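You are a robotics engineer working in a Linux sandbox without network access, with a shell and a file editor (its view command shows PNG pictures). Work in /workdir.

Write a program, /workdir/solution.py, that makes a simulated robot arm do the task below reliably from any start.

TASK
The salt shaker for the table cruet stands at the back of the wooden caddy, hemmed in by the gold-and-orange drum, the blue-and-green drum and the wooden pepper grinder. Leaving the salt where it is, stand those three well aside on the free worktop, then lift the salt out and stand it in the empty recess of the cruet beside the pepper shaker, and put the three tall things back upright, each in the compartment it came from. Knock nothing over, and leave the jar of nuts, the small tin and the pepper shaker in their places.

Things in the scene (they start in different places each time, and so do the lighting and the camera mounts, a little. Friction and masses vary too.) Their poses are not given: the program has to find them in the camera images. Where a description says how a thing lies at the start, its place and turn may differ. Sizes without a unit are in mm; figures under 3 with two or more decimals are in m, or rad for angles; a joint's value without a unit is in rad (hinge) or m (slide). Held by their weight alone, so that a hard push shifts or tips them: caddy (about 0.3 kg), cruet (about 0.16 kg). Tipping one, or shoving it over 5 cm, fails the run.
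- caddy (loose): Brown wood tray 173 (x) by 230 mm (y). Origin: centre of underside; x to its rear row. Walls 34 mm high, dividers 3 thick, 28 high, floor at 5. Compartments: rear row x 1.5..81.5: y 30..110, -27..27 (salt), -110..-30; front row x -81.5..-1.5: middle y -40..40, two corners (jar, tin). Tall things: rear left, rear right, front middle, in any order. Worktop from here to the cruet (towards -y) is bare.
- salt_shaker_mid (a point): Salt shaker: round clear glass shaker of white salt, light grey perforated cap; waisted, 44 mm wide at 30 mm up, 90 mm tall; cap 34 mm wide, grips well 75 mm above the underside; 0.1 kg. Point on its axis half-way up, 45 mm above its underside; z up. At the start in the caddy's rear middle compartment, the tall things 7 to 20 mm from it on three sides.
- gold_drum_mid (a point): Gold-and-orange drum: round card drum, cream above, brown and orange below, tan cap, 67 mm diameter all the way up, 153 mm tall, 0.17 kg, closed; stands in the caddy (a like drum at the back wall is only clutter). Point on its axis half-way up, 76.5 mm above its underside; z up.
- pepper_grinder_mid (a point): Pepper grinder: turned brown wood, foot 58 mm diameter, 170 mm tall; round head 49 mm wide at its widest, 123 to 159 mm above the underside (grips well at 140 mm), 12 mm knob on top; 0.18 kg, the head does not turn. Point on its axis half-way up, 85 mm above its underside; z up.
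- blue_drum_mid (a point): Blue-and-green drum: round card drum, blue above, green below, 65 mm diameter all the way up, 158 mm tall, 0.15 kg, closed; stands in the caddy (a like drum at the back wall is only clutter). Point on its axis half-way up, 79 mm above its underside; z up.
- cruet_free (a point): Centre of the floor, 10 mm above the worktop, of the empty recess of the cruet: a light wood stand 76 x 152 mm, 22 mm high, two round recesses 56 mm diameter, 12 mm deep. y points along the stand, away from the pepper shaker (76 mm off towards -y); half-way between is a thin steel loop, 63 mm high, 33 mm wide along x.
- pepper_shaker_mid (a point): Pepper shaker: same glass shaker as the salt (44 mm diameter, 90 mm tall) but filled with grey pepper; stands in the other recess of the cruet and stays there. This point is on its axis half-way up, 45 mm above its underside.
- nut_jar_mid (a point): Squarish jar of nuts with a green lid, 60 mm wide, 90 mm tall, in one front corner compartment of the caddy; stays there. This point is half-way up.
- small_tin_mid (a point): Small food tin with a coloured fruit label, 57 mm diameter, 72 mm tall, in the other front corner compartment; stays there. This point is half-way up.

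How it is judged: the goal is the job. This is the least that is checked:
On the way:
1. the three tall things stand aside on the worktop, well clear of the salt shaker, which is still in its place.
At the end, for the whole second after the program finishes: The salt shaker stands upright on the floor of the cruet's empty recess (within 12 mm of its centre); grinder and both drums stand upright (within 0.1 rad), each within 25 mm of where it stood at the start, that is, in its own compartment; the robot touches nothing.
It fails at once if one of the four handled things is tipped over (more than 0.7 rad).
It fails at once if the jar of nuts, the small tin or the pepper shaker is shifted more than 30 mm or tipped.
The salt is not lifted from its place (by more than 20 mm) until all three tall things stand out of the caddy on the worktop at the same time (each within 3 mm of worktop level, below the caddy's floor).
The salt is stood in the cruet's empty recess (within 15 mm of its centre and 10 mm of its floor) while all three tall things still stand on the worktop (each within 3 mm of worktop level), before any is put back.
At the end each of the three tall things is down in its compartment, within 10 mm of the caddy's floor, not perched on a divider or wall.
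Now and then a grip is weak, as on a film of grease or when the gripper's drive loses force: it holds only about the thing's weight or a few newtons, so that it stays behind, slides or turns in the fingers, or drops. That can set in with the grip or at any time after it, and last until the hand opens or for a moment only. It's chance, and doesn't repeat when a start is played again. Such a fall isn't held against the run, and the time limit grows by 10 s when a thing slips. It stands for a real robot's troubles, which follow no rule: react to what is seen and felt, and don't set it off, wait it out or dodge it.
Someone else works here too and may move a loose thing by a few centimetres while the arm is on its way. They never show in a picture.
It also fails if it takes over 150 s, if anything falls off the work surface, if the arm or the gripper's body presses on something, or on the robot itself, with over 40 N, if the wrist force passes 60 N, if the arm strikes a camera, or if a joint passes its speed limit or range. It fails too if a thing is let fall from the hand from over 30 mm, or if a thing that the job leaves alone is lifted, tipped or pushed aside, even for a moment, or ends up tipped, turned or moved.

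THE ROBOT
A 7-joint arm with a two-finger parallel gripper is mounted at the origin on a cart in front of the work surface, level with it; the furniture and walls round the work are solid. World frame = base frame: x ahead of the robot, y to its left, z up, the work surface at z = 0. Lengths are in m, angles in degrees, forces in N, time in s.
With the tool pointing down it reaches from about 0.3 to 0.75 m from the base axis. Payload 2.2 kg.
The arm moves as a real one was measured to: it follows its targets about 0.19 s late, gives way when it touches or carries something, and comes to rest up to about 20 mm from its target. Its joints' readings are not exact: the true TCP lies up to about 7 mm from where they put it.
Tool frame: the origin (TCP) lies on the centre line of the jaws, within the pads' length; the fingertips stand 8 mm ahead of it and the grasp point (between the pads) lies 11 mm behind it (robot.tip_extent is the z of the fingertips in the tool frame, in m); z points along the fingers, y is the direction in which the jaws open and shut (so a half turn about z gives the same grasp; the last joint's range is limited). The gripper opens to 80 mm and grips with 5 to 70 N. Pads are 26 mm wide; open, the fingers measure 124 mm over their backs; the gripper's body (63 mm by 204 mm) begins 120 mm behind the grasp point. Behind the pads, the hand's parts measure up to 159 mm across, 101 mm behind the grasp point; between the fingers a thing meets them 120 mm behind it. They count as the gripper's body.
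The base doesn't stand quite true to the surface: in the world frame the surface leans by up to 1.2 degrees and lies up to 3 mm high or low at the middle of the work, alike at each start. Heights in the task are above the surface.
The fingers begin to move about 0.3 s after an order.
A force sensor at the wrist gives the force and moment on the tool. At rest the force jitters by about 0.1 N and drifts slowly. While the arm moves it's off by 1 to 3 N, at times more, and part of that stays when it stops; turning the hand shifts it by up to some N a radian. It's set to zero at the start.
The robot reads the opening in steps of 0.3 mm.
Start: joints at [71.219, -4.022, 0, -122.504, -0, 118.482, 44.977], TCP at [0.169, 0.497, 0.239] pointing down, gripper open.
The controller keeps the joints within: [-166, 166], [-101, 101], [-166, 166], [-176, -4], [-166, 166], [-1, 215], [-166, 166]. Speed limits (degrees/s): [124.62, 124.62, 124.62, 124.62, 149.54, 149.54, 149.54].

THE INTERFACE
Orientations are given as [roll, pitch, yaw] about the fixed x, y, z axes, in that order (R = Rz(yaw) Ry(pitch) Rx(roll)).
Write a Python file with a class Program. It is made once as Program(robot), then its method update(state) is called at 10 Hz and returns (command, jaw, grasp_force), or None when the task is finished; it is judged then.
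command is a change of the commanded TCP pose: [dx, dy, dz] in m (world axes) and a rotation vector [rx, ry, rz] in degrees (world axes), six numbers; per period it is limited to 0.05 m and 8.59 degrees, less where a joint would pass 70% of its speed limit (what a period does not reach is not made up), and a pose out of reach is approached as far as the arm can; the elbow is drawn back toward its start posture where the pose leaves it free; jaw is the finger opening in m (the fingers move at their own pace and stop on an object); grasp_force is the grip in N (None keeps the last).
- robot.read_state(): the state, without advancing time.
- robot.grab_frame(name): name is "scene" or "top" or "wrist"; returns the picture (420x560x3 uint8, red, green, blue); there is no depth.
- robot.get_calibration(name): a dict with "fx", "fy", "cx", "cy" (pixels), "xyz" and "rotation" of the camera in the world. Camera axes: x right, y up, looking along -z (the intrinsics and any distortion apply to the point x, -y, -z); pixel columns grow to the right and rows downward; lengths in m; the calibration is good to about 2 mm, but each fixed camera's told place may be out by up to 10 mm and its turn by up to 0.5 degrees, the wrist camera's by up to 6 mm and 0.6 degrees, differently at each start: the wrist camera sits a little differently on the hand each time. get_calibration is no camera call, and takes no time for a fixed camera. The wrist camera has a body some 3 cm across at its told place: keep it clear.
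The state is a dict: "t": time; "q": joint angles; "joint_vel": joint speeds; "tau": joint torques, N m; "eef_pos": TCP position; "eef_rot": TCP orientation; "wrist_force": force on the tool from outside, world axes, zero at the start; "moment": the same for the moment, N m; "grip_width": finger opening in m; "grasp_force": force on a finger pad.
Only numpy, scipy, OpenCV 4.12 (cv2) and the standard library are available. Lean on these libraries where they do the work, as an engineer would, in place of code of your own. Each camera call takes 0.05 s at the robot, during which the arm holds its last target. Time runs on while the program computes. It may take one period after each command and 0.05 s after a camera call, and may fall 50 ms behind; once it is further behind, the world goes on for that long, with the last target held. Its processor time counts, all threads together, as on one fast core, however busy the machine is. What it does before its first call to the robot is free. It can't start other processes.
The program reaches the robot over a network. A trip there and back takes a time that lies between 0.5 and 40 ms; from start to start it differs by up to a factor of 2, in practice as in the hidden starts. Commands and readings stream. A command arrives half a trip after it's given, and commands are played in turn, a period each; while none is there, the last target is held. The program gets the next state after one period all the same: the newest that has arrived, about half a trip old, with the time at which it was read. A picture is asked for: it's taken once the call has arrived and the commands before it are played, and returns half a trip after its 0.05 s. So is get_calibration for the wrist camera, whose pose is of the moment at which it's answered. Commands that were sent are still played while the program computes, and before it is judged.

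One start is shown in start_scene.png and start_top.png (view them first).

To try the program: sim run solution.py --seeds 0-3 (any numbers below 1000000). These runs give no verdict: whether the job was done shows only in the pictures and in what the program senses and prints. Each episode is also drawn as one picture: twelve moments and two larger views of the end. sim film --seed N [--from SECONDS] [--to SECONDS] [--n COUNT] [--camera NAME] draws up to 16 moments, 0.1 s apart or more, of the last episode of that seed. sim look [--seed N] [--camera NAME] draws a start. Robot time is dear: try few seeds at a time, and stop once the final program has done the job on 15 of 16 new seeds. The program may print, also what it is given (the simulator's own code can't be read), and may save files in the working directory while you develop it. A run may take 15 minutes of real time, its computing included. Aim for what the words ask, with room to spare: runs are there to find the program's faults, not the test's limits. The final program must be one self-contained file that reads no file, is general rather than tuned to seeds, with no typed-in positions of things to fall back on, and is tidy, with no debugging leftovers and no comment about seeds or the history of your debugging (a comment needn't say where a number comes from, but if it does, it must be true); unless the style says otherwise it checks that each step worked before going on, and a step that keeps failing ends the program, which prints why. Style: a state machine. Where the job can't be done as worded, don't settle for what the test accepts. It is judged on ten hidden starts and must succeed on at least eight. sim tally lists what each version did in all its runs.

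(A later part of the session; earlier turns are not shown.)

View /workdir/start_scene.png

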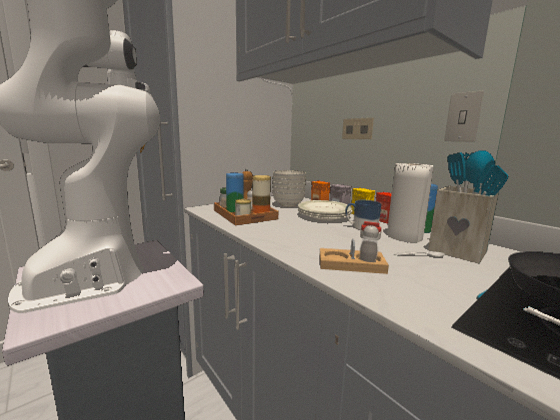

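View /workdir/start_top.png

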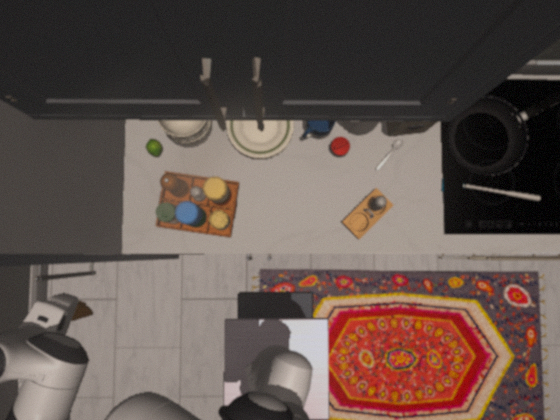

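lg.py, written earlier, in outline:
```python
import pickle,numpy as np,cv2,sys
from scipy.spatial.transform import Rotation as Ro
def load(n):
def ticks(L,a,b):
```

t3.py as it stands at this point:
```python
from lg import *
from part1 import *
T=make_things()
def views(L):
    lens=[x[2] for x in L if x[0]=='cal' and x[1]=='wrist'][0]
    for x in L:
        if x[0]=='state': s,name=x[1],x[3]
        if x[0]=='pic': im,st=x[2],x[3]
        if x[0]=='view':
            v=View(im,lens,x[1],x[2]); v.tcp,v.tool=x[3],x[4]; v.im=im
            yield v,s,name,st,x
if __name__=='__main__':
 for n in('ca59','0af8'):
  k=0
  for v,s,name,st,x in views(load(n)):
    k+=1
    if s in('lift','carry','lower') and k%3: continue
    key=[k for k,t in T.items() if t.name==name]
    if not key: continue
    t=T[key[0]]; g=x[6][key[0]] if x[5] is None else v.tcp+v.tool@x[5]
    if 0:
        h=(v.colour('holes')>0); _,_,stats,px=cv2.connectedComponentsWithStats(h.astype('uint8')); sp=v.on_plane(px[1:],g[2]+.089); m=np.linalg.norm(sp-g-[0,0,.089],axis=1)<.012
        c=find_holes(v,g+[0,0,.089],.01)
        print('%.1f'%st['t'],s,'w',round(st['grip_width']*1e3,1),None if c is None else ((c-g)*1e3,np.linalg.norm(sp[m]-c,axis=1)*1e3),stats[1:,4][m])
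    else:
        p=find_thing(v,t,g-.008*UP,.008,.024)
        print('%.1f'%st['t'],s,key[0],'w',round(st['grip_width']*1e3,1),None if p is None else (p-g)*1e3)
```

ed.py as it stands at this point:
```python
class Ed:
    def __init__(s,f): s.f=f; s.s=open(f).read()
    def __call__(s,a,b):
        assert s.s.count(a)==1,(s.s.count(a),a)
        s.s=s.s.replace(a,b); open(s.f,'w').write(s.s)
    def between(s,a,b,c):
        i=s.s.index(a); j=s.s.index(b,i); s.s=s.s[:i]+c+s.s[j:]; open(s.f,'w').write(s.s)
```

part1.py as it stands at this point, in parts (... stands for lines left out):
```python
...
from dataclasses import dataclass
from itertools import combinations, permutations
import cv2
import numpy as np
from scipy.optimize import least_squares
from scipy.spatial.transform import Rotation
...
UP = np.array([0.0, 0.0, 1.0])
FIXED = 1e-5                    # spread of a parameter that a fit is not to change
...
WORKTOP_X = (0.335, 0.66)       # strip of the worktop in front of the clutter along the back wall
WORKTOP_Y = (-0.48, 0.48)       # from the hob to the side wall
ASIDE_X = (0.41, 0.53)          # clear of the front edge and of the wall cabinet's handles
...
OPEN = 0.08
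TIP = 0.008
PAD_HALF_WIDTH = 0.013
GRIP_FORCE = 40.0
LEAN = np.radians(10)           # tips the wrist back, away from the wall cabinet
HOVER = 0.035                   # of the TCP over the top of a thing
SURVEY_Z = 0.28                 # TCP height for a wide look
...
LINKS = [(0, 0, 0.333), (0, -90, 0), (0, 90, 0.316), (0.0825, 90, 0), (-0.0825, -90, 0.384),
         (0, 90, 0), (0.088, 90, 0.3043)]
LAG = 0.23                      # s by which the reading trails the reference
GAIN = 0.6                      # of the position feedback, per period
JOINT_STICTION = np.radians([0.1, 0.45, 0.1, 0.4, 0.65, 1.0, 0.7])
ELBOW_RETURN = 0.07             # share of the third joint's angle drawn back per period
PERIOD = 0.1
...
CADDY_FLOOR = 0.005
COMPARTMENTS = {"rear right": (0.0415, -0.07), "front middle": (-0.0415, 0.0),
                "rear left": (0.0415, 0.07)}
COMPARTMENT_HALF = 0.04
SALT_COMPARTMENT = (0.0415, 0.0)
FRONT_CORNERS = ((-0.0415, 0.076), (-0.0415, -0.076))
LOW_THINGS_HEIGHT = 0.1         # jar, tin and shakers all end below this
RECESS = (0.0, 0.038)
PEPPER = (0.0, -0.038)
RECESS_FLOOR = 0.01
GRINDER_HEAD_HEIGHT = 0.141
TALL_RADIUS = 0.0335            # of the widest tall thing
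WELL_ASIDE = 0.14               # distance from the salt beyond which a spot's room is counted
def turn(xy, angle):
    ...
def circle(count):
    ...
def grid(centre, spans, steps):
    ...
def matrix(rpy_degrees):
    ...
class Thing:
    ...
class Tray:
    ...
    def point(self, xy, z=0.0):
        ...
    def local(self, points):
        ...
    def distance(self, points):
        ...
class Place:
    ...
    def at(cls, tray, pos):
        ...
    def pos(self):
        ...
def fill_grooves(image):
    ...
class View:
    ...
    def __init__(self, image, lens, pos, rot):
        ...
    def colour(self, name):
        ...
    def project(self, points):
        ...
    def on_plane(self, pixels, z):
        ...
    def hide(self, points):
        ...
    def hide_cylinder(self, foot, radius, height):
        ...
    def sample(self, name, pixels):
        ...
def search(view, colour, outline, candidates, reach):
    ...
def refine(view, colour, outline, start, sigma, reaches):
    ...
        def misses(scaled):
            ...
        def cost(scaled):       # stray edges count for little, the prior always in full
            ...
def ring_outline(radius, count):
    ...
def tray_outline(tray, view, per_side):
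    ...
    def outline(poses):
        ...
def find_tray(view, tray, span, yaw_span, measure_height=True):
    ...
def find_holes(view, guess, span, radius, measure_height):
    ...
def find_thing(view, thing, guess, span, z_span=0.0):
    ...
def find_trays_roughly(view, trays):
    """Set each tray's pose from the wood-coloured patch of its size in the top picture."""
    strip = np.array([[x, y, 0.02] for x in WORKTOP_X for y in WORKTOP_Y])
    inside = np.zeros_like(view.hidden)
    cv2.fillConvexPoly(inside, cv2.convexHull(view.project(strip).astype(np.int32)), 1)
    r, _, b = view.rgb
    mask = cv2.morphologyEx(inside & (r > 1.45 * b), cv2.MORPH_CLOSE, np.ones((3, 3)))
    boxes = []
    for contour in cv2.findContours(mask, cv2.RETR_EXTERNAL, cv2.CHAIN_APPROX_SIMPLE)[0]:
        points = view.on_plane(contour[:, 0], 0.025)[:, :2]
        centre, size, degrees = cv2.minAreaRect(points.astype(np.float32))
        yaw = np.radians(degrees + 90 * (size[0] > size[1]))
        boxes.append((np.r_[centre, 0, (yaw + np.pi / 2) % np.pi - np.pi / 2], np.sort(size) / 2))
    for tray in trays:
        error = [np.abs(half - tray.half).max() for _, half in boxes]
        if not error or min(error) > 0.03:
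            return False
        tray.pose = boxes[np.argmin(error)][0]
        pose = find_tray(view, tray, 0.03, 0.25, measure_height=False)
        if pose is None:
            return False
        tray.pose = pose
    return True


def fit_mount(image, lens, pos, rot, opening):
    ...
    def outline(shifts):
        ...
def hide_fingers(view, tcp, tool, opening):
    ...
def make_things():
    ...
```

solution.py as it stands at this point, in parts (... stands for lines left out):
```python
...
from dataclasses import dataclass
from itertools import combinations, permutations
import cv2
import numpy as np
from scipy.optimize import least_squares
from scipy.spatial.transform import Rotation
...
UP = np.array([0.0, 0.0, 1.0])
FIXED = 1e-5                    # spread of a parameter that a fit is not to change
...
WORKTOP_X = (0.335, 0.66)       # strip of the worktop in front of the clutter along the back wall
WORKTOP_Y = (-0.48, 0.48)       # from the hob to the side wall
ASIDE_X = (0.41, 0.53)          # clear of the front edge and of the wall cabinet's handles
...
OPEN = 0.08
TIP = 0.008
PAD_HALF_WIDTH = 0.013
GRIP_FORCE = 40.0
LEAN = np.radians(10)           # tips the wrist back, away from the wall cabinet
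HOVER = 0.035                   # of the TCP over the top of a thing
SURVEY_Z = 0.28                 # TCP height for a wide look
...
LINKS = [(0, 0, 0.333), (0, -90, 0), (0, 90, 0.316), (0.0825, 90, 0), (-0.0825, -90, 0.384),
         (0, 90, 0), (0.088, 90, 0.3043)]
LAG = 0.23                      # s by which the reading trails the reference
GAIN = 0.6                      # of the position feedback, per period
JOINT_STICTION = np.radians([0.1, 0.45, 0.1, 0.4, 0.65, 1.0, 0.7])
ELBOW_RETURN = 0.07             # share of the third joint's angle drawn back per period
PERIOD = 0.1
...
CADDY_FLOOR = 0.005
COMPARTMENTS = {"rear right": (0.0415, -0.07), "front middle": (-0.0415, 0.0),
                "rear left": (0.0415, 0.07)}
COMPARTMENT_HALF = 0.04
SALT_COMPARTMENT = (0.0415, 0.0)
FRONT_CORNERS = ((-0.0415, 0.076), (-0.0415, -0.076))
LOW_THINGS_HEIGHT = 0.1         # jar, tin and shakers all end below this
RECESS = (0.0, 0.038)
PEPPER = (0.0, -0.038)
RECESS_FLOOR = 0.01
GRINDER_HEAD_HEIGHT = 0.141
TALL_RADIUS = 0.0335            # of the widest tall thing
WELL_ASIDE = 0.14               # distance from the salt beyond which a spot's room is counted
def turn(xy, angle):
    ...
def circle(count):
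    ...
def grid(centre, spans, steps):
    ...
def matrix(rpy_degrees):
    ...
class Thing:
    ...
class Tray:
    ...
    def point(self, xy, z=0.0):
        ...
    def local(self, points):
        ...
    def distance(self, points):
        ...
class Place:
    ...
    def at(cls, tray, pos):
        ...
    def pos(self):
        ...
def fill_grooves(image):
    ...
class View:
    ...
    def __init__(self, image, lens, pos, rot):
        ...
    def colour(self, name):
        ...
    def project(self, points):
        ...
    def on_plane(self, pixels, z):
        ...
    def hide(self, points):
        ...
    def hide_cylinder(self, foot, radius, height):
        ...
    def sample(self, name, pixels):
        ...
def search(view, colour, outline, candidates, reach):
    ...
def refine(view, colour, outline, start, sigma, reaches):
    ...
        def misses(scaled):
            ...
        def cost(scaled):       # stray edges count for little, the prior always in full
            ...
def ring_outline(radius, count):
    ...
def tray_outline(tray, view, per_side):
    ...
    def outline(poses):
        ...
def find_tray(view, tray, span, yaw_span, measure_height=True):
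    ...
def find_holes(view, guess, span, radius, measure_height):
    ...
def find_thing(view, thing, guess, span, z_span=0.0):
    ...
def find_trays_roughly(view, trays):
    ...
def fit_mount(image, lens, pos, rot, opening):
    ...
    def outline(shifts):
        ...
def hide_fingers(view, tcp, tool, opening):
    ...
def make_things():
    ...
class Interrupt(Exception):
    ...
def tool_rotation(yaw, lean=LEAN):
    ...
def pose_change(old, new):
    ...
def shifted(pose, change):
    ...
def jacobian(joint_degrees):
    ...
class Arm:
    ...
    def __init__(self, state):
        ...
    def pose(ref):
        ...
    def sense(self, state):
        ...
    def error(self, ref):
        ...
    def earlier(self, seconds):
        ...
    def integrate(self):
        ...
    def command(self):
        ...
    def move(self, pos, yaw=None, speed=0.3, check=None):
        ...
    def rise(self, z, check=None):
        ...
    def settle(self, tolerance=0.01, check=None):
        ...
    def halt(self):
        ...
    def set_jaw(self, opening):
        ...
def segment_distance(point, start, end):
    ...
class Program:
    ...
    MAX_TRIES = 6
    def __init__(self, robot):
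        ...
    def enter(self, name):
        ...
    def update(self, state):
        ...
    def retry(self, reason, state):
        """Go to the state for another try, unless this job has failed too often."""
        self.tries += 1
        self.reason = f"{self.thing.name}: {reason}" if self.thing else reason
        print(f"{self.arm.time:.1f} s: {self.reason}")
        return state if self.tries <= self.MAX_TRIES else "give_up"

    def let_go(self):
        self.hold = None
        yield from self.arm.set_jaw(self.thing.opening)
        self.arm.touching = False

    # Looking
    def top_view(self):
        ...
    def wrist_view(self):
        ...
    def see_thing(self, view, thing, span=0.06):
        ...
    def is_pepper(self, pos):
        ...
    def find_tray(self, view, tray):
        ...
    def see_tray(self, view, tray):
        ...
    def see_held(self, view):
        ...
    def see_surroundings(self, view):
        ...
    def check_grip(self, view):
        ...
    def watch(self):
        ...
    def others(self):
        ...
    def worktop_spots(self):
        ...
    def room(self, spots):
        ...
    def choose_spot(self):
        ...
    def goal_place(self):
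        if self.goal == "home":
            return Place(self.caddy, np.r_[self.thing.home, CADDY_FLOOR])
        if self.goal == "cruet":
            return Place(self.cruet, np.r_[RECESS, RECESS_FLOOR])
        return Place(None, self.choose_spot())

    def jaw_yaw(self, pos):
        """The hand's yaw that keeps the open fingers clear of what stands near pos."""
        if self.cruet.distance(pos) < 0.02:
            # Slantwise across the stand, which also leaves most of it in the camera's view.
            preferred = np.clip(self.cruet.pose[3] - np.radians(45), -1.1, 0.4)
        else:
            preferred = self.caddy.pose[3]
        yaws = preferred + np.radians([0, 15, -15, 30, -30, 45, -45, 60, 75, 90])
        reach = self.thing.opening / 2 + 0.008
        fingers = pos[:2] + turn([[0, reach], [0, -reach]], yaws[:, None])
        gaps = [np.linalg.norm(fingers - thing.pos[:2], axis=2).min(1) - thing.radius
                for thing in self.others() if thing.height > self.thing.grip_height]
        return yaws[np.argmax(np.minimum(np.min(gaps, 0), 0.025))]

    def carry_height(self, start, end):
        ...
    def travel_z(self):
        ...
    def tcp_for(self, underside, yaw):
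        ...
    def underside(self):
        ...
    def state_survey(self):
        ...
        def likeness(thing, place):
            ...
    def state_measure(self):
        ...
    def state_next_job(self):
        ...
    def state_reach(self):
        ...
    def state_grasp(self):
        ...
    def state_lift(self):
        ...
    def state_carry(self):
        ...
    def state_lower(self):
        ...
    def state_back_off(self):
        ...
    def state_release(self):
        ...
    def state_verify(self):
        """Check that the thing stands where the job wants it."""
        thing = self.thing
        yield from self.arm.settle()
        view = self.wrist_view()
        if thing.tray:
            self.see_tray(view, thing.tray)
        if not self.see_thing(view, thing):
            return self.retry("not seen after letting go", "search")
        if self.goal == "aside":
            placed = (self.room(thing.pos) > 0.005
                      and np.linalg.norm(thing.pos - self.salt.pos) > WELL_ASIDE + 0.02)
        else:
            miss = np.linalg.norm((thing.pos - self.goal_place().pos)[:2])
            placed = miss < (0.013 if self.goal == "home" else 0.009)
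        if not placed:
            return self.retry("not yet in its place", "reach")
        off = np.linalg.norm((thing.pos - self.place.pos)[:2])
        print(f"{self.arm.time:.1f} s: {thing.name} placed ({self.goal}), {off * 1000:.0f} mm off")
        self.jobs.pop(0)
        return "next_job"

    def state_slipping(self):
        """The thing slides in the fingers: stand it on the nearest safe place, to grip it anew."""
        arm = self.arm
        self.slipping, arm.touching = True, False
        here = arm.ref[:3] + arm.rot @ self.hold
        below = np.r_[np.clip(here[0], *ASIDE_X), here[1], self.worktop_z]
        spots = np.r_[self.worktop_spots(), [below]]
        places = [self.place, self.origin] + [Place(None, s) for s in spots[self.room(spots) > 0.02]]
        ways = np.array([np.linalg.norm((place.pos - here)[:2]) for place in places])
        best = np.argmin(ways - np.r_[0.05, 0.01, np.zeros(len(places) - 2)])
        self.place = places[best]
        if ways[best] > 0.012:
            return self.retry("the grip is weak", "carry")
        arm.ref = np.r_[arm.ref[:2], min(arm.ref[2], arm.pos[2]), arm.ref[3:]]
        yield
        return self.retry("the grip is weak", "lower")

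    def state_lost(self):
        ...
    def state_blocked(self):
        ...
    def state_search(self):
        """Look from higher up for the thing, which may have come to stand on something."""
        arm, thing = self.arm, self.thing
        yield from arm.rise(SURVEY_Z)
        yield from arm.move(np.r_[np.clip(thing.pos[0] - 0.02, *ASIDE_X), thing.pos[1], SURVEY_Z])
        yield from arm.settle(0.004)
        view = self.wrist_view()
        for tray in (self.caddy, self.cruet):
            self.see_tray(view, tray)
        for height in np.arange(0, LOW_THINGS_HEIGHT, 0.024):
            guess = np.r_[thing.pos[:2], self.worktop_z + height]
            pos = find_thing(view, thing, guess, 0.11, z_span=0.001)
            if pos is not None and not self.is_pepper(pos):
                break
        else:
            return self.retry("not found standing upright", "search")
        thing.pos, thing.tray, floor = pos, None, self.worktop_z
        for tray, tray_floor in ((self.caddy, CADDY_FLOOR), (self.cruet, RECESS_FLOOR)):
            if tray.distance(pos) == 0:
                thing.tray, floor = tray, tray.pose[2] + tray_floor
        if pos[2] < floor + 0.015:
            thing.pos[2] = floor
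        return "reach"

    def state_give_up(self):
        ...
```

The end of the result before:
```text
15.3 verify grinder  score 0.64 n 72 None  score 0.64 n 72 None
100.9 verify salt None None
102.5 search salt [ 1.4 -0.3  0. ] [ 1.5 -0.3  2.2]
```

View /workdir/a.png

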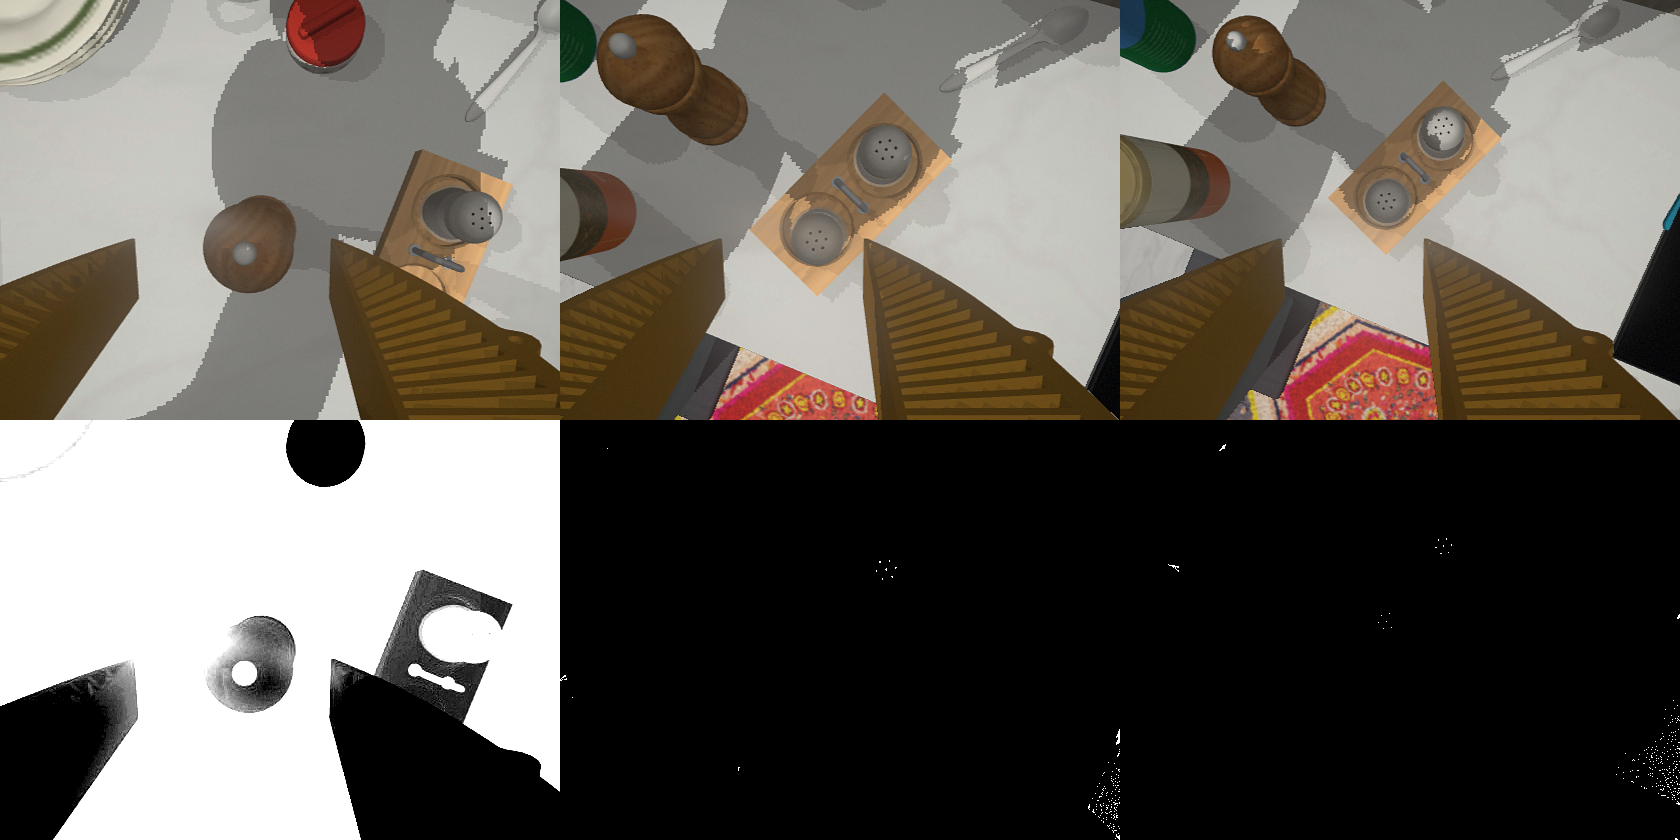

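```bash
cd /workdir && export OMP_NUM_THREADS=1; cat > t14.py <<'E'
from lg import *
ims=[]
for n in sys.argv[1:]:
    P=[x[2] for x in load(n) if x[0]=='pic' and x[1]=='wrist']
    m=np.min([cv2.erode(cv2.blur(p.min(2),(3,3)),np.ones((9,9))) for p in P],0)
    im=cv2.applyColorMap(np.clip(m*3.,0,255).astype('uint8'),cv2.COLORMAP_JET); cv2.putText(im,n+' %d'%len(P),(5,30),0,1,(255,255,255),2); ims.append(cv2.resize(im,None,fx=.6,fy=.6))
cv2.imwrite('a.png',np.vstack([np.hstack(ims[i:i+5]) for i in range(0,15,5)]))
E
python3 t14.py 98a1 d9e7 9251 ce7c 9d99 c863 734a 6b19 c748 d758 6869 d160 05f7 3d22 786d
```

View /workdir/a.png

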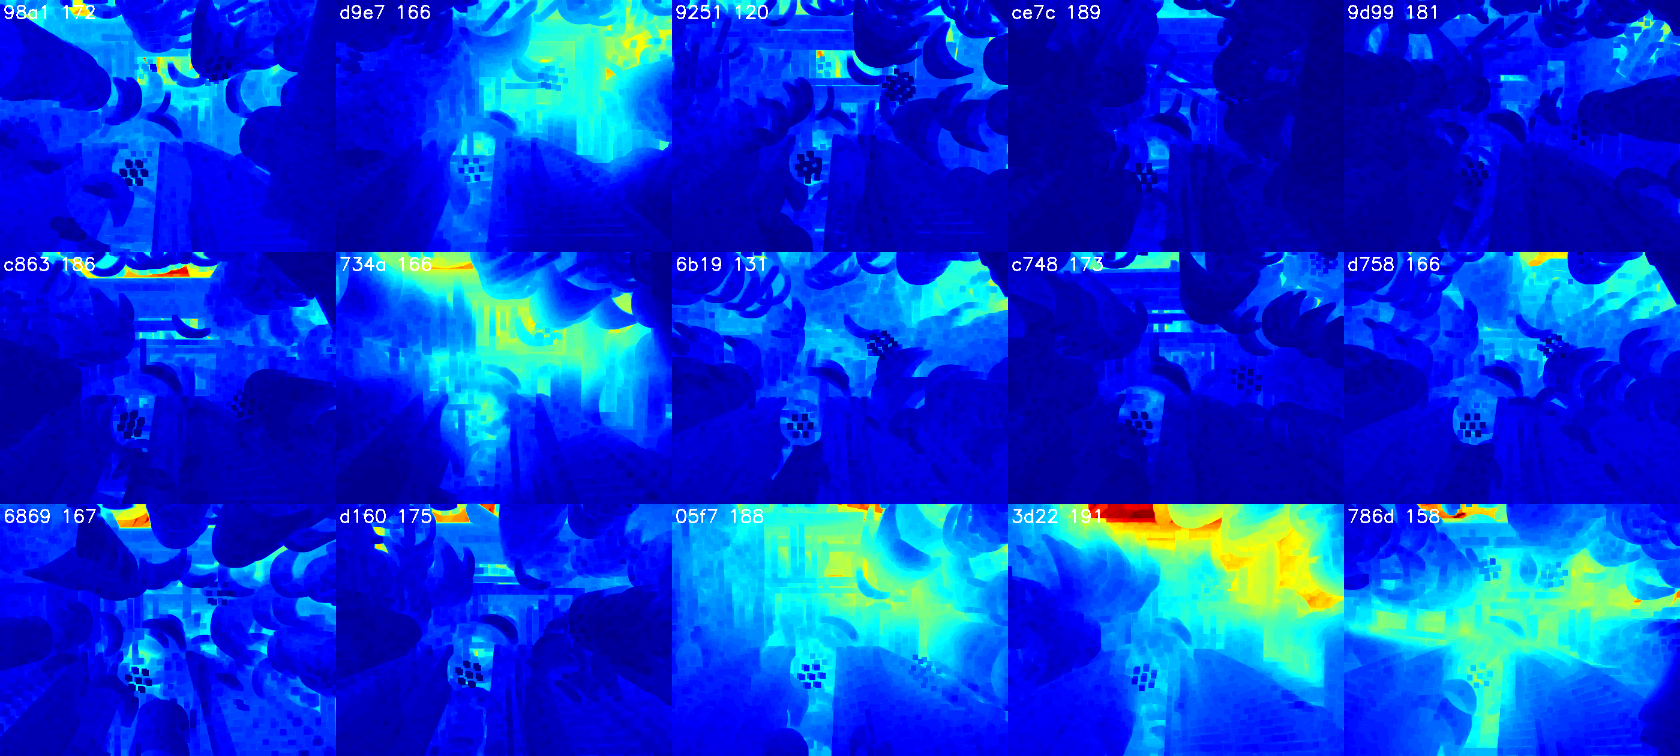

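```bash
cd /workdir && export OMP_NUM_THREADS=1; cat > t15.py <<'E'
from t3 import *
for n in sys.argv[1:]:
    V=[v.im.astype('float32') for v,s,name,st,x in views(load(n)) if st['grip_width']>.078]
    m=np.all([(im[...,0]>1.25*im[...,2])&(im[...,0]<150)&(im[...,1]>1.15*im[...,2]) for im in V],0); m[:240]=0
    m=cv2.erode(m.astype('uint8'),np.ones((7,7)))>0
    y=np.array([im[...,2][m] for im in V]); R=np.array([im[...,0][m]-im[...,2][m] for im in V]); res=[]
    for sg in (8,14,22,35,55):
      for thr in (0,60,100,140):
        B=np.array([cv2.resize(cv2.GaussianBlur(cv2.resize(np.maximum(im[...,2]-thr,0),None,fx=.25,fy=.25,interpolation=3),None,sg/4),None,fx=4,fy=4)[m] for im in V])
        A=np.c_[B.ravel(),R.ravel(),np.ones(B.size)][::7]; c,*_=np.linalg.lstsq(A,y.ravel()[::7],rcond=None); res.append((round(float(np.std(A@c-y.ravel()[::7])),2),sg,thr,c.round(2).tolist()))
    print(n,m.sum(),sorted(res)[:3])
E
python3 t15.py 786d 3d22 05f7 734a d9e7 c748
```

```text
786d 37900 [(4.65, 35, 0, [0.36, 0.22, -5.41]), (4.93, 55, 0, [0.35, 0.2, -8.83]), (5.03, 8, 0, [0.56, 0.12, 2.07])]
3d22 35814 [(4.98, 8, 0, [0.59, 0.09, 3.0]), (5.41, 22, 0, [0.38, 0.14, 1.96]), (5.41, 35, 0, [0.36, 0.12, 0.85])]
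05f7 34275 [(3.02, 35, 0, [0.22, 0.31, -6.21]), (3.13, 55, 0, [0.22, 0.28, -6.9]), (3.27, 22, 0, [0.24, 0.31, -4.7])]
734a 18864 [(4.92, 35, 0, [0.31, 0.22, -6.75]), (4.93, 8, 0, [0.52, 0.13, -1.05]), (5.01, 22, 0, [0.33, 0.2, -4.29])]
d9e7 21749 [(4.13, 22, 0, [0.24, 0.17, -1.16]), (4.15, 35, 0, [0.21, 0.18, -2.55]), (4.29, 14, 0, [0.28, 0.16, -0.19])]
c748 29948 [(3.46, 55, 140, [0.11, 0.27, -2.29]), (3.49, 8, 0, [0.05, 0.28, -2.49]), (3.49, 35, 140, [0.1, 0.28, -2.32])]
```

```bash
cd /workdir && export OMP_NUM_THREADS=1; cat > t15.py <<'E'
from t3 import *
for n in sys.argv[1:]:
    V=[v.im for v,s,name,st,x in views(load(n))][::8]; o=n
    for sg in (10,16,22,28,36,50):
        K=[]
        for im in V:
            s=cv2.resize((im[...,2]/255).astype('float32')**2.2,None,fx=.25,fy=.25,interpolation=3)
            K.append(np.percentile(s/(cv2.GaussianBlur(s,None,sg/4)+1e-4),1))
        o+=' | %d %.3f %.3f %.3f'%(sg,*np.percentile(K,(0,50,100)))
    print(o)
E
python3 t15.py 786d 3d22 05f7 734a d9e7 c748 d160 c863
```

```text
786d | 10 0.035 0.105 0.122 | 16 0.017 0.070 0.088 | 22 0.011 0.053 0.075 | 28 0.008 0.043 0.067 | 36 0.005 0.037 0.057 | 50 0.004 0.028 0.042
3d22 | 10 0.039 0.084 0.126 | 16 0.024 0.053 0.090 | 22 0.019 0.040 0.072 | 28 0.016 0.034 0.056 | 36 0.014 0.030 0.050 | 50 0.011 0.026 0.049
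05f7 | 10 0.055 0.079 0.163 | 16 0.036 0.054 0.099 | 22 0.029 0.045 0.080 | 28 0.025 0.040 0.069 | 36 0.022 0.036 0.066 | 50 0.020 0.030 0.058
734a | 10 0.037 0.052 0.114 | 16 0.014 0.029 0.076 | 22 0.010 0.021 0.058 | 28 0.008 0.016 0.051 | 36 0.006 0.012 0.044 | 50 0.005 0.009 0.035
d9e7 | 10 0.026 0.040 0.067 | 16 0.017 0.025 0.041 | 22 0.014 0.018 0.029 | 28 0.011 0.015 0.023 | 36 0.009 0.013 0.018 | 50 0.006 0.010 0.015
c748 | 10 0.006 0.015 0.034 | 16 0.003 0.009 0.018 | 22 0.003 0.007 0.013 | 28 0.003 0.007 0.012 | 36 0.002 0.006 0.010 | 50 0.002 0.005 0.009
d160 | 10 0.014 0.019 0.035 | 16 0.010 0.012 0.021 | 22 0.008 0.010 0.016 | 28 0.006 0.009 0.014 | 36 0.005 0.008 0.012 | 50 0.005 0.007 0.011
c863 | 10 0.008 0.015 0.054 | 16 0.005 0.009 0.027 | 22 0.004 0.008 0.020 | 28 0.004 0.007 0.016 | 36 0.003 0.006 0.013 | 50 0.003 0.005 0.011
```

```bash
cd /workdir && export OMP_NUM_THREADS=1; python3 - <<'E'
from ed import Ed
r=Ed('part1.py')
r('value = np.clip((0.62 - np.abs(np.log(r / b))) / 0.4, 0, 1)','value = np.clip((0.55 - np.abs(np.log(r / b))) / 0.4, 0, 1)')
r('''                value = cv2.erode(grey.astype(np.uint8), np.ones((3, 3))) & (g < 0.42 * ground[1])
''','''                grey = cv2.erode(grey.astype(np.uint8), np.ones((3, 3))) & (g < ground[1] - 18)
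                value = grey * (1 - g / ground[1])
''')
r('''def find_holes(view, guess, span, radius, measure_height):
    """Centre of the ring of six holes in a shaker's cap, or None."""
    _, _, stats, pixels = cv2.connectedComponentsWithStats(view.colour("holes").astype(np.uint8))
''','''def find_holes(view, darkness, guess, span, radius, measure_height):
    """Centre of the ring of six holes in a shaker's cap, or None."""
    mask = (view.colour("holes") > darkness).astype(np.uint8)
    _, _, stats, pixels = cv2.connectedComponentsWithStats(mask)
''')
r('''        for first in offsets[near]:
''','''        if np.sum(abs(offsets) < 1.3 * radius) > 11:        # speckle, in which any pattern is found
            continue
        for first in offsets[near]:
''')
r('''        mark = find_holes(view, guess + rise, span, thing.mark_radius, z_span > 0)
        return None if mark is None else mark - rise
''','''        for darkness in (0.58, 0.44, 0.32, 0.22):           # glare makes the holes paler
            mark = find_holes(view, darkness, guess + rise, span, thing.mark_radius, z_span > 0)
            if mark is not None:
                return mark - rise
        return None
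''')
r('if score < 0.6 or len(normals) < 24:','if score < 0.55 or len(normals) < 24:')
E
cat > t16.py <<'E'
from t3 import *
import part1,os
from multiprocessing import Pool
HAZY=('786d','3d22','05f7','734a','d9e7')
def haze(im,k):
    f=im.astype('float32'); return ((1-k)*f+k*cv2.resize(cv2.GaussianBlur(cv2.resize(f,None,fx=.25,fy=.25,interpolation=3),None,7),None,fx=4,fy=4)).round().astype('uint8')
S,Rf=part1.search,part1.refine
last={}
def s2(*a):
    r=S(*a);last['s']=r[1];return r
def r2(*a):
    r=Rf(*a);last['n']=len(r[1]);last['m']=r[0];return r
part1.search,part1.refine=s2,r2
def head(v,t):
    h=last['m']-(t.mark_height-GRINDER_HEAD_HEIGHT)*UP+.019*circle(24)
    return np.nan_to_num(v.sample("wood", v.project(h)[None])).mean()
def run(n):
  out=[];k=0;L=load(n);lens=[x[2] for x in L if x[0]=='cal' and x[1]=='wrist'][0]
  for v0,s,name,st,x in views(L):
   k+=1
   if n=='9d99' and st['t']>23 or n=='6b19' and st['t']>42 or n=='ce7c' and st['t']>90: break
   for lv,kk in enumerate((0,.15 if n in HAZY else .35)):
    v=View(haze(v0.im,kk),lens,v0.pos,v0.rot)
    for key in sys.argv[1].split(','):
        t=T[key];own=t.name==name;held=own and x[5] is not None
        g=v0.tcp+v0.tool@x[5] if held else x[6][key]
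        info=lambda:(1,1,1) if key=='salt' else (last['s'],last['n'],head(v,t))
        if own and (k%2 or not held):
            p=find_thing(v,t,g-.008*UP,.008,.024) if held else find_thing(v,t,g,.02)
            if lv==0: p0=p
            out.append((key,1,lv,n,round(st['t'],1),s,p is not None,*info(),0 if p is None or p0 is None else np.abs(p-p0).max()*1e3))
        if (k%6==0 or s in('search','verify')) and not held:
          for d in ((.09,0,0),(-.09,0,0),(0,.09,0),(0,-.09,0),(0,-.18,0)):
            p=find_thing(v,t,g+d,.06)
            if key=='salt':
                if p is not None and np.linalg.norm(p-g)>.028 and np.linalg.norm(Tray('',0,0,x[8]).local(p)-PEPPER)>.03: out.append((key,0,lv,n,round(st['t'],1),s,True,1,99,1,0))
                continue
            q=v.on_plane(v.project(last['m'][None]),g[2]+t.mark_height)[0]
            if np.linalg.norm((q-g)[:2])>.028: out.append((key,0,lv,n,round(st['t'],1),s,p is not None,*info(),0))
  return out
if __name__=='__main__':
  O=sum(Pool(4).map(run,'98a1 d9e7 9251 ce7c 9d99 c863 734a 6b19 c748 d758 6869 d160 05f7 3d22 786d'.split()),[])
  pickle.dump(O,open('O.pkl','wb'))
  for key in sys.argv[1].split(','):
   for lv in (0,1):
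    for tr in(1,0):
        o=[l for l in O if l[:3]==(key,tr,lv) and (tr or l[8]>=(45 if key=='grinder' else 24))]
        print(key,'true' if tr else 'false','haze',lv,len(o),'wrong',sum(l[6]!=tr for l in o),'shift',np.percentile([l[-1] for l in o]+[0],(50,95,100)))
        o.sort(key=lambda l:(l[6]==tr,l[7]*(1 if tr else -1)))
        for l in o[:4]: print('   ',*l[3:7],'%.2f %d %.2f'%l[7:10])
        if tr: print('    min n',sorted(l[8] for l in o)[:5],'min head',['%.2f'%h for h in sorted(l[9] for l in o)[:5]])
        elif o: print('    max n',sorted((l[8],'%.2f %.2f'%(l[7],l[9])) for l in o)[-4:])
E
time python3 t16.py gold,blue,grinder,salt 2>/dev/null
```

```text
gold true haze 0 353 wrong 0 shift [0. 0. 0.]
    c863 107.0 lower True 0.74 44 0.85
    c863 108.0 lower True 0.78 49 0.82
    c863 8.0 lift True 0.81 38 0.85
    c748 17.4 reach True 0.82 61 0.90
    min n [38, 38, 38, 41, 42] min head ['0.70', '0.71', '0.75', '0.76', '0.76']
gold false haze 0 22 wrong 0 shift [0. 0. 0.]
    3d22 22.1 carry False 0.40 29 0.49
    3d22 100.4 lift False 0.34 26 0.80
    3d22 46.7 verify False 0.30 27 1.00
    3d22 46.7 verify False 0.30 27 1.00
    max n [(32, '0.21 0.79'), (34, '0.20 0.82'), (34, '0.24 0.79'), (37, '0.24 0.32')]
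gold true haze 1 353 wrong 0 shift [0.1 0.2 0.4]
    98a1 4.6 reach True 0.63 63 1.00
    9d99 16.6 reach True 0.70 59 0.94
    c748 17.4 reach True 0.70 58 0.93
    c863 107.0 lower True 0.70 48 0.89
    min n [37, 39, 41, 42, 43] min head ['0.65', '0.70', '0.75', '0.75', '0.76']
gold false haze 1 10 wrong 0 shift [0. 0. 0.]
    3d22 10.7 lower False 0.40 27 0.96
    3d22 22.1 carry False 0.39 27 0.48
    3d22 87.6 carry False 0.33 25 0.88
    d9e7 96.2 verify False 0.31 24 0.72
    max n [(26, '0.25 0.83'), (26, '0.30 0.79'), (27, '0.39 0.48'), (27, '0.40 0.96')]
blue true haze 0 345 wrong 0 shift [0. 0. 0.]
    3d22 18.6 grasp True 0.80 41 0.00
    3d22 23.7 lower True 0.84 46 0.00
    3d22 25.2 lower True 0.84 42 0.00
    3d22 80.3 grasp True 0.84 51 0.00
    min n [38, 41, 41, 41, 41] min head ['0.00', '0.00', '0.00', '0.00', '0.00']
blue false haze 0 2 wrong 0 shift [0. 0. 0.]
    6869 62.6 carry False 0.51 24 0.00
    d758 48.4 lift False 0.23 24 0.00
    max n [(24, '0.23 0.00'), (24, '0.51 0.00')]
blue true haze 1 345 wrong 0 shift [0.  0.1 0.1]
    3d22 18.6 grasp True 0.81 41 0.00
    c863 78.0 carry True 0.83 56 0.00
    c863 76.8 carry True 0.83 58 0.00
    3d22 23.7 lower True 0.83 45 0.00
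    min n [39, 40, 41, 41, 41] min head ['0.00', '0.00', '0.00', '0.00', '0.00']
blue false haze 1 3 wrong 0 shift [0. 0. 0.]
    6b19 22.1 carry False 0.51 30 0.00
    6869 62.6 carry False 0.49 26 0.00
    d758 48.4 lift False 0.27 25 0.00
    max n [(25, '0.27 0.00'), (26, '0.49 0.00'), (30, '0.51 0.00')]
grinder true haze 0 364 wrong 5 shift [0. 0. 0.]
    05f7 68.8 reach False 0.31 15 0.34
    786d 15.3 verify False 0.81 72 0.74
    786d 21.1 reach False 0.81 72 0.74
    786d 18.3 reach False 0.87 72 0.74
    min n [15, 72, 72, 72, 72] min head ['0.34', '0.74', '0.74', '0.74', '0.75']
grinder false haze 0 5 wrong 0 shift [0. 0. 0.]
    734a 79.2 carry False 0.76 50 0.56
    98a1 49.8 carry False 0.62 45 0.92
    98a1 39.9 verify False 0.62 45 0.58
    734a 84.1 verify False 0.59 46 0.57
    max n [(45, '0.62 0.92'), (46, '0.59 0.57'), (47, '0.39 0.61'), (50, '0.76 0.56')]
grinder true haze 1 364 wrong 15 shift [0.3 1.1 1.5]
    05f7 68.8 reach False 0.29 15 0.34
    786d 46.3 verify False 0.66 72 0.65
    c863 26.1 lower False 0.67 72 1.00
    c863 85.9 grasp False 0.68 72 1.00
    min n [15, 72, 72, 72, 72] min head ['0.34', '0.63', '0.63', '0.63', '0.64']
grinder false haze 1 4 wrong 0 shift [0. 0. 0.]
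    734a 79.2 carry False 0.71 48 0.54
    d758 94.0 carry False 0.61 45 0.83
    3d22 83.8 carry False 0.53 45 0.93
    98a1 39.9 verify False 0.49 47 0.61
    max n [(45, '0.53 0.93'), (45, '0.61 0.83'), (47, '0.49 0.61'), (48, '0.71 0.54')]
salt true haze 0 275 wrong 0 shift [0. 0. 0.]
    98a1 41.5 reach True 1.00 1 1.00
    98a1 42.3 reach True 1.00 1 1.00
    98a1 43.5 reach True 1.00 1 1.00
    98a1 45.0 grasp True 1.00 1 1.00
    min n [1, 1, 1, 1, 1] min head ['1.00', '1.00', '1.00', '1.00', '1.00']
salt false haze 0 0 wrong 0 shift [0. 0. 0.]
salt true haze 1 275 wrong 3 shift [0.2 1.4 5.3]
    c863 42.8 reach False 1.00 1 1.00
    c863 50.0 verify False 1.00 1 1.00
    c863 50.7 reach False 1.00 1 1.00
    98a1 41.5 reach True 1.00 1 1.00
    min n [1, 1, 1, 1, 1] min head ['1.00', '1.00', '1.00', '1.00', '1.00']
salt false haze 1 0 wrong 0 shift [0. 0. 0.]

real	2m17.730s
user	6m50.749s
sys	1m20.645s
```

```bash
cd /workdir && export OMP_NUM_THREADS=1; python3 - <<'E'
from ed import Ed
r=Ed('part1.py')
r('if score < 0.55 or len(normals) < 24:','if score < 0.55 or len(normals) < 30:')
r('if score < 0.68 or len(normals) < 56 or on_head < 0.75:','if len(normals) < 60 or on_head < 0.5:')
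r('< 1.25 * cv2.min','< 1.35 * cv2.min')
E
python3 t16.py salt 2>/dev/null | grep -v "True 1.00\|min n"
cat part1.py part2.py > sol_t.py
cat > t17.py <<'E'
from t3 import load,views,sys,np,cv2
from sol_t import *
from multiprocessing import Pool
HAZY=('786d','3d22','05f7','734a','d9e7')
def haze(im,k):
    f=im.astype('float32'); return ((1-k)*f+k*cv2.resize(cv2.GaussianBlur(cv2.resize(f,None,fx=.25,fy=.25,interpolation=3),None,7),None,fx=4,fy=4)).round().astype('uint8')
class Rb:
    def __init__(s,L,k): s.L,s.k=L,k
    def grab_frame(s,n): return haze([x[2] for x in s.L if x[0]=='pic' and x[1]==n][0],s.k)
    def get_calibration(s,n): return [x[2] for x in s.L if x[0]=='cal' and x[1]==n][0]
def run(n):
  L=load(n);o=n;st=[x[1] for x in L if x[0]=='tick'][0]
  for k in (0,.15,.35):
    P=Program(Rb(L,k))
    P.update(st);P.update(st)
    try:
        r=np.r_[P.caddy.pose[[0,1,3]],P.cruet.pose[[0,1,3]],P.mount[0]]*1e3; names=''.join(t.name[0] for t in P.tall)
        if k==0: r0=r
        o+=' | %s %d %s'%(names,P.tries,(r-r0).round().astype(int).tolist() if k else '')
    except Exception as e: o+=' | FAIL '+P.reason
  lens=Rb(L,0).get_calibration('wrist'); E=[];miss=[]
  P=Program(None);P.arm=Arm(st)
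  for v0,s,name,st,x in views(L):
    if s not in('measure','reach','verify','carry') or s=='carry' and np.abs(st['joint_vel']).max()>5: continue
    for kx,t in P.things.items():
        t.pos=x[6][kx]
        if t.name==name: P.thing=t
    P.hold=x[5];P.caddy.pose=x[7];P.cruet.pose=x[8];P.arm.width=st['grip_width']
    for tr in(P.caddy,P.cruet):
      if tr.distance(v0.tcp)<.04:
        R=[]
        for k in(0,.15 if n in HAZY else .35):
            v=View(haze(v0.im,k),lens,v0.pos,v0.rot);v.tcp,v.tool=v0.tcp,v0.tool;R.append(P.find_tray(v,tr))
        if R[0] is None or R[1] is None: miss.append((round(st['t']),s,tr.name,R[0] is None,R[1] is None))
        else: E.append(np.abs(R[0]-R[1])[:3].max()*1e3)
  return o+'\n      trays %d max %.1f %s'%(len(E),max(E),miss)
if __name__=='__main__':
  for o in Pool(4).map(run,'98a1 d9e7 9251 ce7c 9d99 c863 734a 6b19 c748 d758 6869 d160 05f7 3d22 786d'.split()): print(o)
E
python3 t17.py
```

```text
salt true haze 0 275 wrong 0 shift [0. 0. 0.]
salt false haze 0 0 wrong 0 shift [0. 0. 0.]
salt true haze 1 275 wrong 0 shift [0.2 1.4 5.3]
salt false haze 1 0 wrong 0 shift [0. 0. 0.]
0.0 s: the caddy or the cruet is not seen
98a1 | gbp 0  | gbp 0 [0, 0, 1, 0, 0, 0, 0, 0, 0] | gbp 0 [1, 1, -13, 0, 0, 1, 0, 0, 0]
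      trays 20 max 1.0 [(94, 'carry', 'caddy', True, True), (94, 'carry', 'caddy', True, True), (94, 'carry', 'caddy', True, True)]
d9e7 | bgp 0  | bgp 0 [0, 0, 2, 0, 0, 0, 0, 0, 0] | bgp 0 [0, 1, 2, 0, -3, 2, 0, 0, 0]
      trays 30 max 1.6 []
9251 | gbp 0  | gbp 0 [0, 0, 2, 0, 0, 1, 0, 0, 0] | gbp 0 [0, 0, 7, 0, 0, 1, 0, 0, 0]
      trays 11 max 0.5 []
ce7c | pbg 0  | pbg 0 [0, 0, -3, 0, 0, 0, 0, 0, 0] | FAIL the caddy or the cruet is not seen
      trays 21 max 0.4 []
9d99 | pgb 0  | pgb 0 [0, 0, -1, 0, 0, 0, 0, 0, 0] | pgb 0 [0, 0, -3, 0, 0, 1, 0, 0, 0]
      trays 25 max 1.1 []
c863 | gpb 0  | gpb 0 [0, 0, 1, 0, 0, 2, 0, 0, 0] | gpb 0 [0, 0, 2, 0, 0, 4, 0, 0, 0]
      trays 27 max 3.2 []
734a | gbp 0  | gbp 0 [0, 0, 3, 0, 0, 0, 0, 0, 0] | gbp 0 [1, 0, 6, 0, 0, 2, 0, 0, 0]
      trays 21 max 0.3 [(92, 'carry', 'caddy', True, True), (92, 'carry', 'caddy', True, True)]
6b19 | gpb 0  | gpb 0 [0, 0, 1, 0, 0, 0, 0, 0, 0] | gpb 0 [1, 0, 3, 0, 0, -2, 0, 0, 0]
      trays 24 max 1.2 []
c748 | pgb 0  | pgb 0 [0, 0, 0, 0, 0, 0, 0, 0, 0] | pgb 0 [0, 0, -1, 0, 0, 1, 0, 0, 0]
      trays 31 max 3.2 []
d758 | gpb 0  | gpb 0 [0, 0, -1, 0, 0, 0, 0, 0, 0] | gpb 0 [1, 0, 1, 0, 0, -1, 0, 0, 0]
      trays 29 max 1.7 []
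6869 | bgp 0  | bgp 0 [0, 0, 1, 0, 0, 1, 0, 0, 0] | bgp 0 [2, 1, 16, 0, 0, 1, 0, 0, 0]
      trays 24 max 0.8 []
d160 | bpg 0  | bpg 0 [0, 0, 1, 0, 0, 1, 0, 0, 0] | bpg 0 [0, 1, 2, 0, 0, 2, 0, 0, 0]
      trays 30 max 1.5 []
05f7 | gbp 0  | gbp 0 [0, 0, 0, 0, 0, 1, 0, 0, 0] | gbp 0 [1, 1, -1, 0, 0, 3, 0, 0, 0]
      trays 28 max 0.7 []
3d22 | pbg 0  | pbg 0 [0, 0, -2, 0, 0, 0, 0, 0, 0] | pbg 0 [1, 1, -5, 0, 0, 3, 0, 0, 0]
      trays 32 max 1.8 []
786d | pgb 0  | pgb 0 [0, 0, 0, 0, 0, -1, 0, 0, 0] | pgb 0 [1, 2, -4, 0, 0, 2, 0, 0, 0]
      trays 9 max 0.4 []
```

```bash
cd /workdir && export OMP_NUM_THREADS=1; python3 - <<'E'
from ed import Ed
r=Ed('part1.py')
r.between('    mask = cv2.morphologyEx(inside & (r > 1.45','    for tray in trays:','''    contours, boxes = [], []
    for ratio in (1.25, 1.35, 1.45, 1.6):
        mask = cv2.morphologyEx(inside & (r > ratio * b), cv2.MORPH_CLOSE, np.ones((3, 3)))
        contours += cv2.findContours(mask, cv2.RETR_EXTERNAL, cv2.CHAIN_APPROX_SIMPLE)[0]
    for contour in contours:
        points = view.on_plane(contour[:, 0], 0.025)[:, :2]
        centre, size, degrees = cv2.minAreaRect(points.astype(np.float32))
        yaw = np.radians(degrees + 90 * (size[0] > size[1]))
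        boxes.append((np.r_[centre, 0, (yaw + np.pi / 2) % np.pi - np.pi / 2], np.sort(size) / 2))
''')
r=Ed('part2.py')
r.between('''        if self.goal == "aside":
            placed =''','    def state_slipping','''        return self.finish_job() if self.is_placed() else self.retry("not yet in its place", "reach")

''')
r('''    def let_go(self):''','''    def finish_job(self):
        print(f"{self.arm.time:.1f} s: {self.thing.name} placed ({self.goal})")
        self.jobs.pop(0)
        return "next_job"

    def let_go(self):''')
r('''    def jaw_yaw(self, pos):''','''    def is_placed(self):
        pos = self.thing.pos
        if self.goal == "aside":
            return self.room(pos) > 0.005 and np.linalg.norm(pos - self.salt.pos) > WELL_ASIDE + 0.02
        miss = np.linalg.norm((pos - self.goal_place().pos)[:2])
        return miss < (0.013 if self.goal == "home" else 0.009)

    def jaw_yaw(self, pos):''')
r('''        if pos[2] < floor + 0.015:
            thing.pos[2] = floor
        return "reach"
''','''        if pos[2] > floor + 0.015:
            return "reach"
        thing.pos[2] = floor
        return self.finish_job() if self.is_placed() else "reach"
''')
E
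cat part1.py part2.py > sol_t.py; python3 t17.py | grep -v trays
```

```text
0.0 s: the caddy or the cruet is not seen
98a1 | gbp 0  | gbp 0 [0, 0, 1, 0, 0, -1, 0, 0, 0] | gbp 0 [1, 1, -18, 0, 0, 0, 0, 0, 0]
d9e7 | bgp 0  | bgp 0 [0, 0, 2, 0, 0, -1, 0, 0, 0] | bgp 0 [0, 1, 4, 0, -3, 1, 0, 0, 0]
9251 | gbp 0  | gbp 0 [0, 0, 2, 0, 0, 1, 0, 0, 0] | gbp 0 [0, 0, 8, 0, 0, 0, 0, 0, 0]
ce7c | pbg 0  | pbg 0 [0, 0, -4, 0, 0, 2, 0, 0, 0] | gbp 1 [1, 1, -5, -1, 3, -5, 0, 0, 0]
9d99 | pgb 0  | pgb 0 [0, 0, -1, 0, 0, 0, 0, 0, 0] | pgb 0 [0, 0, -3, 0, 0, 1, 0, 0, 0]
c863 | gpb 0  | gpb 0 [0, 0, 3, 0, 0, 2, 0, 0, 0] | gpb 0 [0, 0, 3, 0, 0, 4, 0, 0, 0]
734a | gbp 0  | gbp 0 [0, 0, 1, 0, 0, 0, 0, 0, 0] | gbp 0 [1, 0, 6, 0, 0, 1, 0, 0, 0]
6b19 | gpb 0  | gpb 0 [0, 0, 1, 0, 0, 1, 0, 0, 0] | gpb 0 [1, 0, 3, 0, 0, -1, 0, 0, 0]
c748 | pgb 0  | pgb 0 [0, 0, 0, 0, 0, 0, 0, 0, 0] | pgb 0 [0, 0, -3, 0, 0, 1, 0, 0, 0]
d758 | gpb 0  | gpb 0 [0, 0, 1, 0, 0, 0, 0, 0, 0] | gpb 0 [1, 0, 1, 0, 0, -1, 0, 0, 0]
6869 | bgp 0  | bgp 0 [0, 0, 1, 0, 0, 0, 0, 0, 0] | bgp 0 [2, 1, 16, 0, 0, 0, 0, 0, 0]
d160 | bpg 0  | bpg 0 [0, 0, 0, 0, 0, 0, 0, 0, 0] | bpg 0 [0, 1, 1, 0, 0, 3, 0, 0, 0]
05f7 | gbp 0  | gbp 0 [0, 0, 1, 0, 0, 1, 0, 0, 0] | gbp 0 [1, 1, -3, 0, 0, 3, 0, 0, 0]
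3d22 | pbg 0  | pbg 0 [0, 0, -1, 0, 0, 0, 0, 0, 0] | pbg 0 [1, 1, -5, 0, 0, 2, 0, 0, 0]
786d | pgb 0  | pgb 0 [0, 0, -1, 0, 0, -1, 0, 0, 0] | pgb 0 [1, 1, -4, 0, 0, 2, 0, 0, 0]
```

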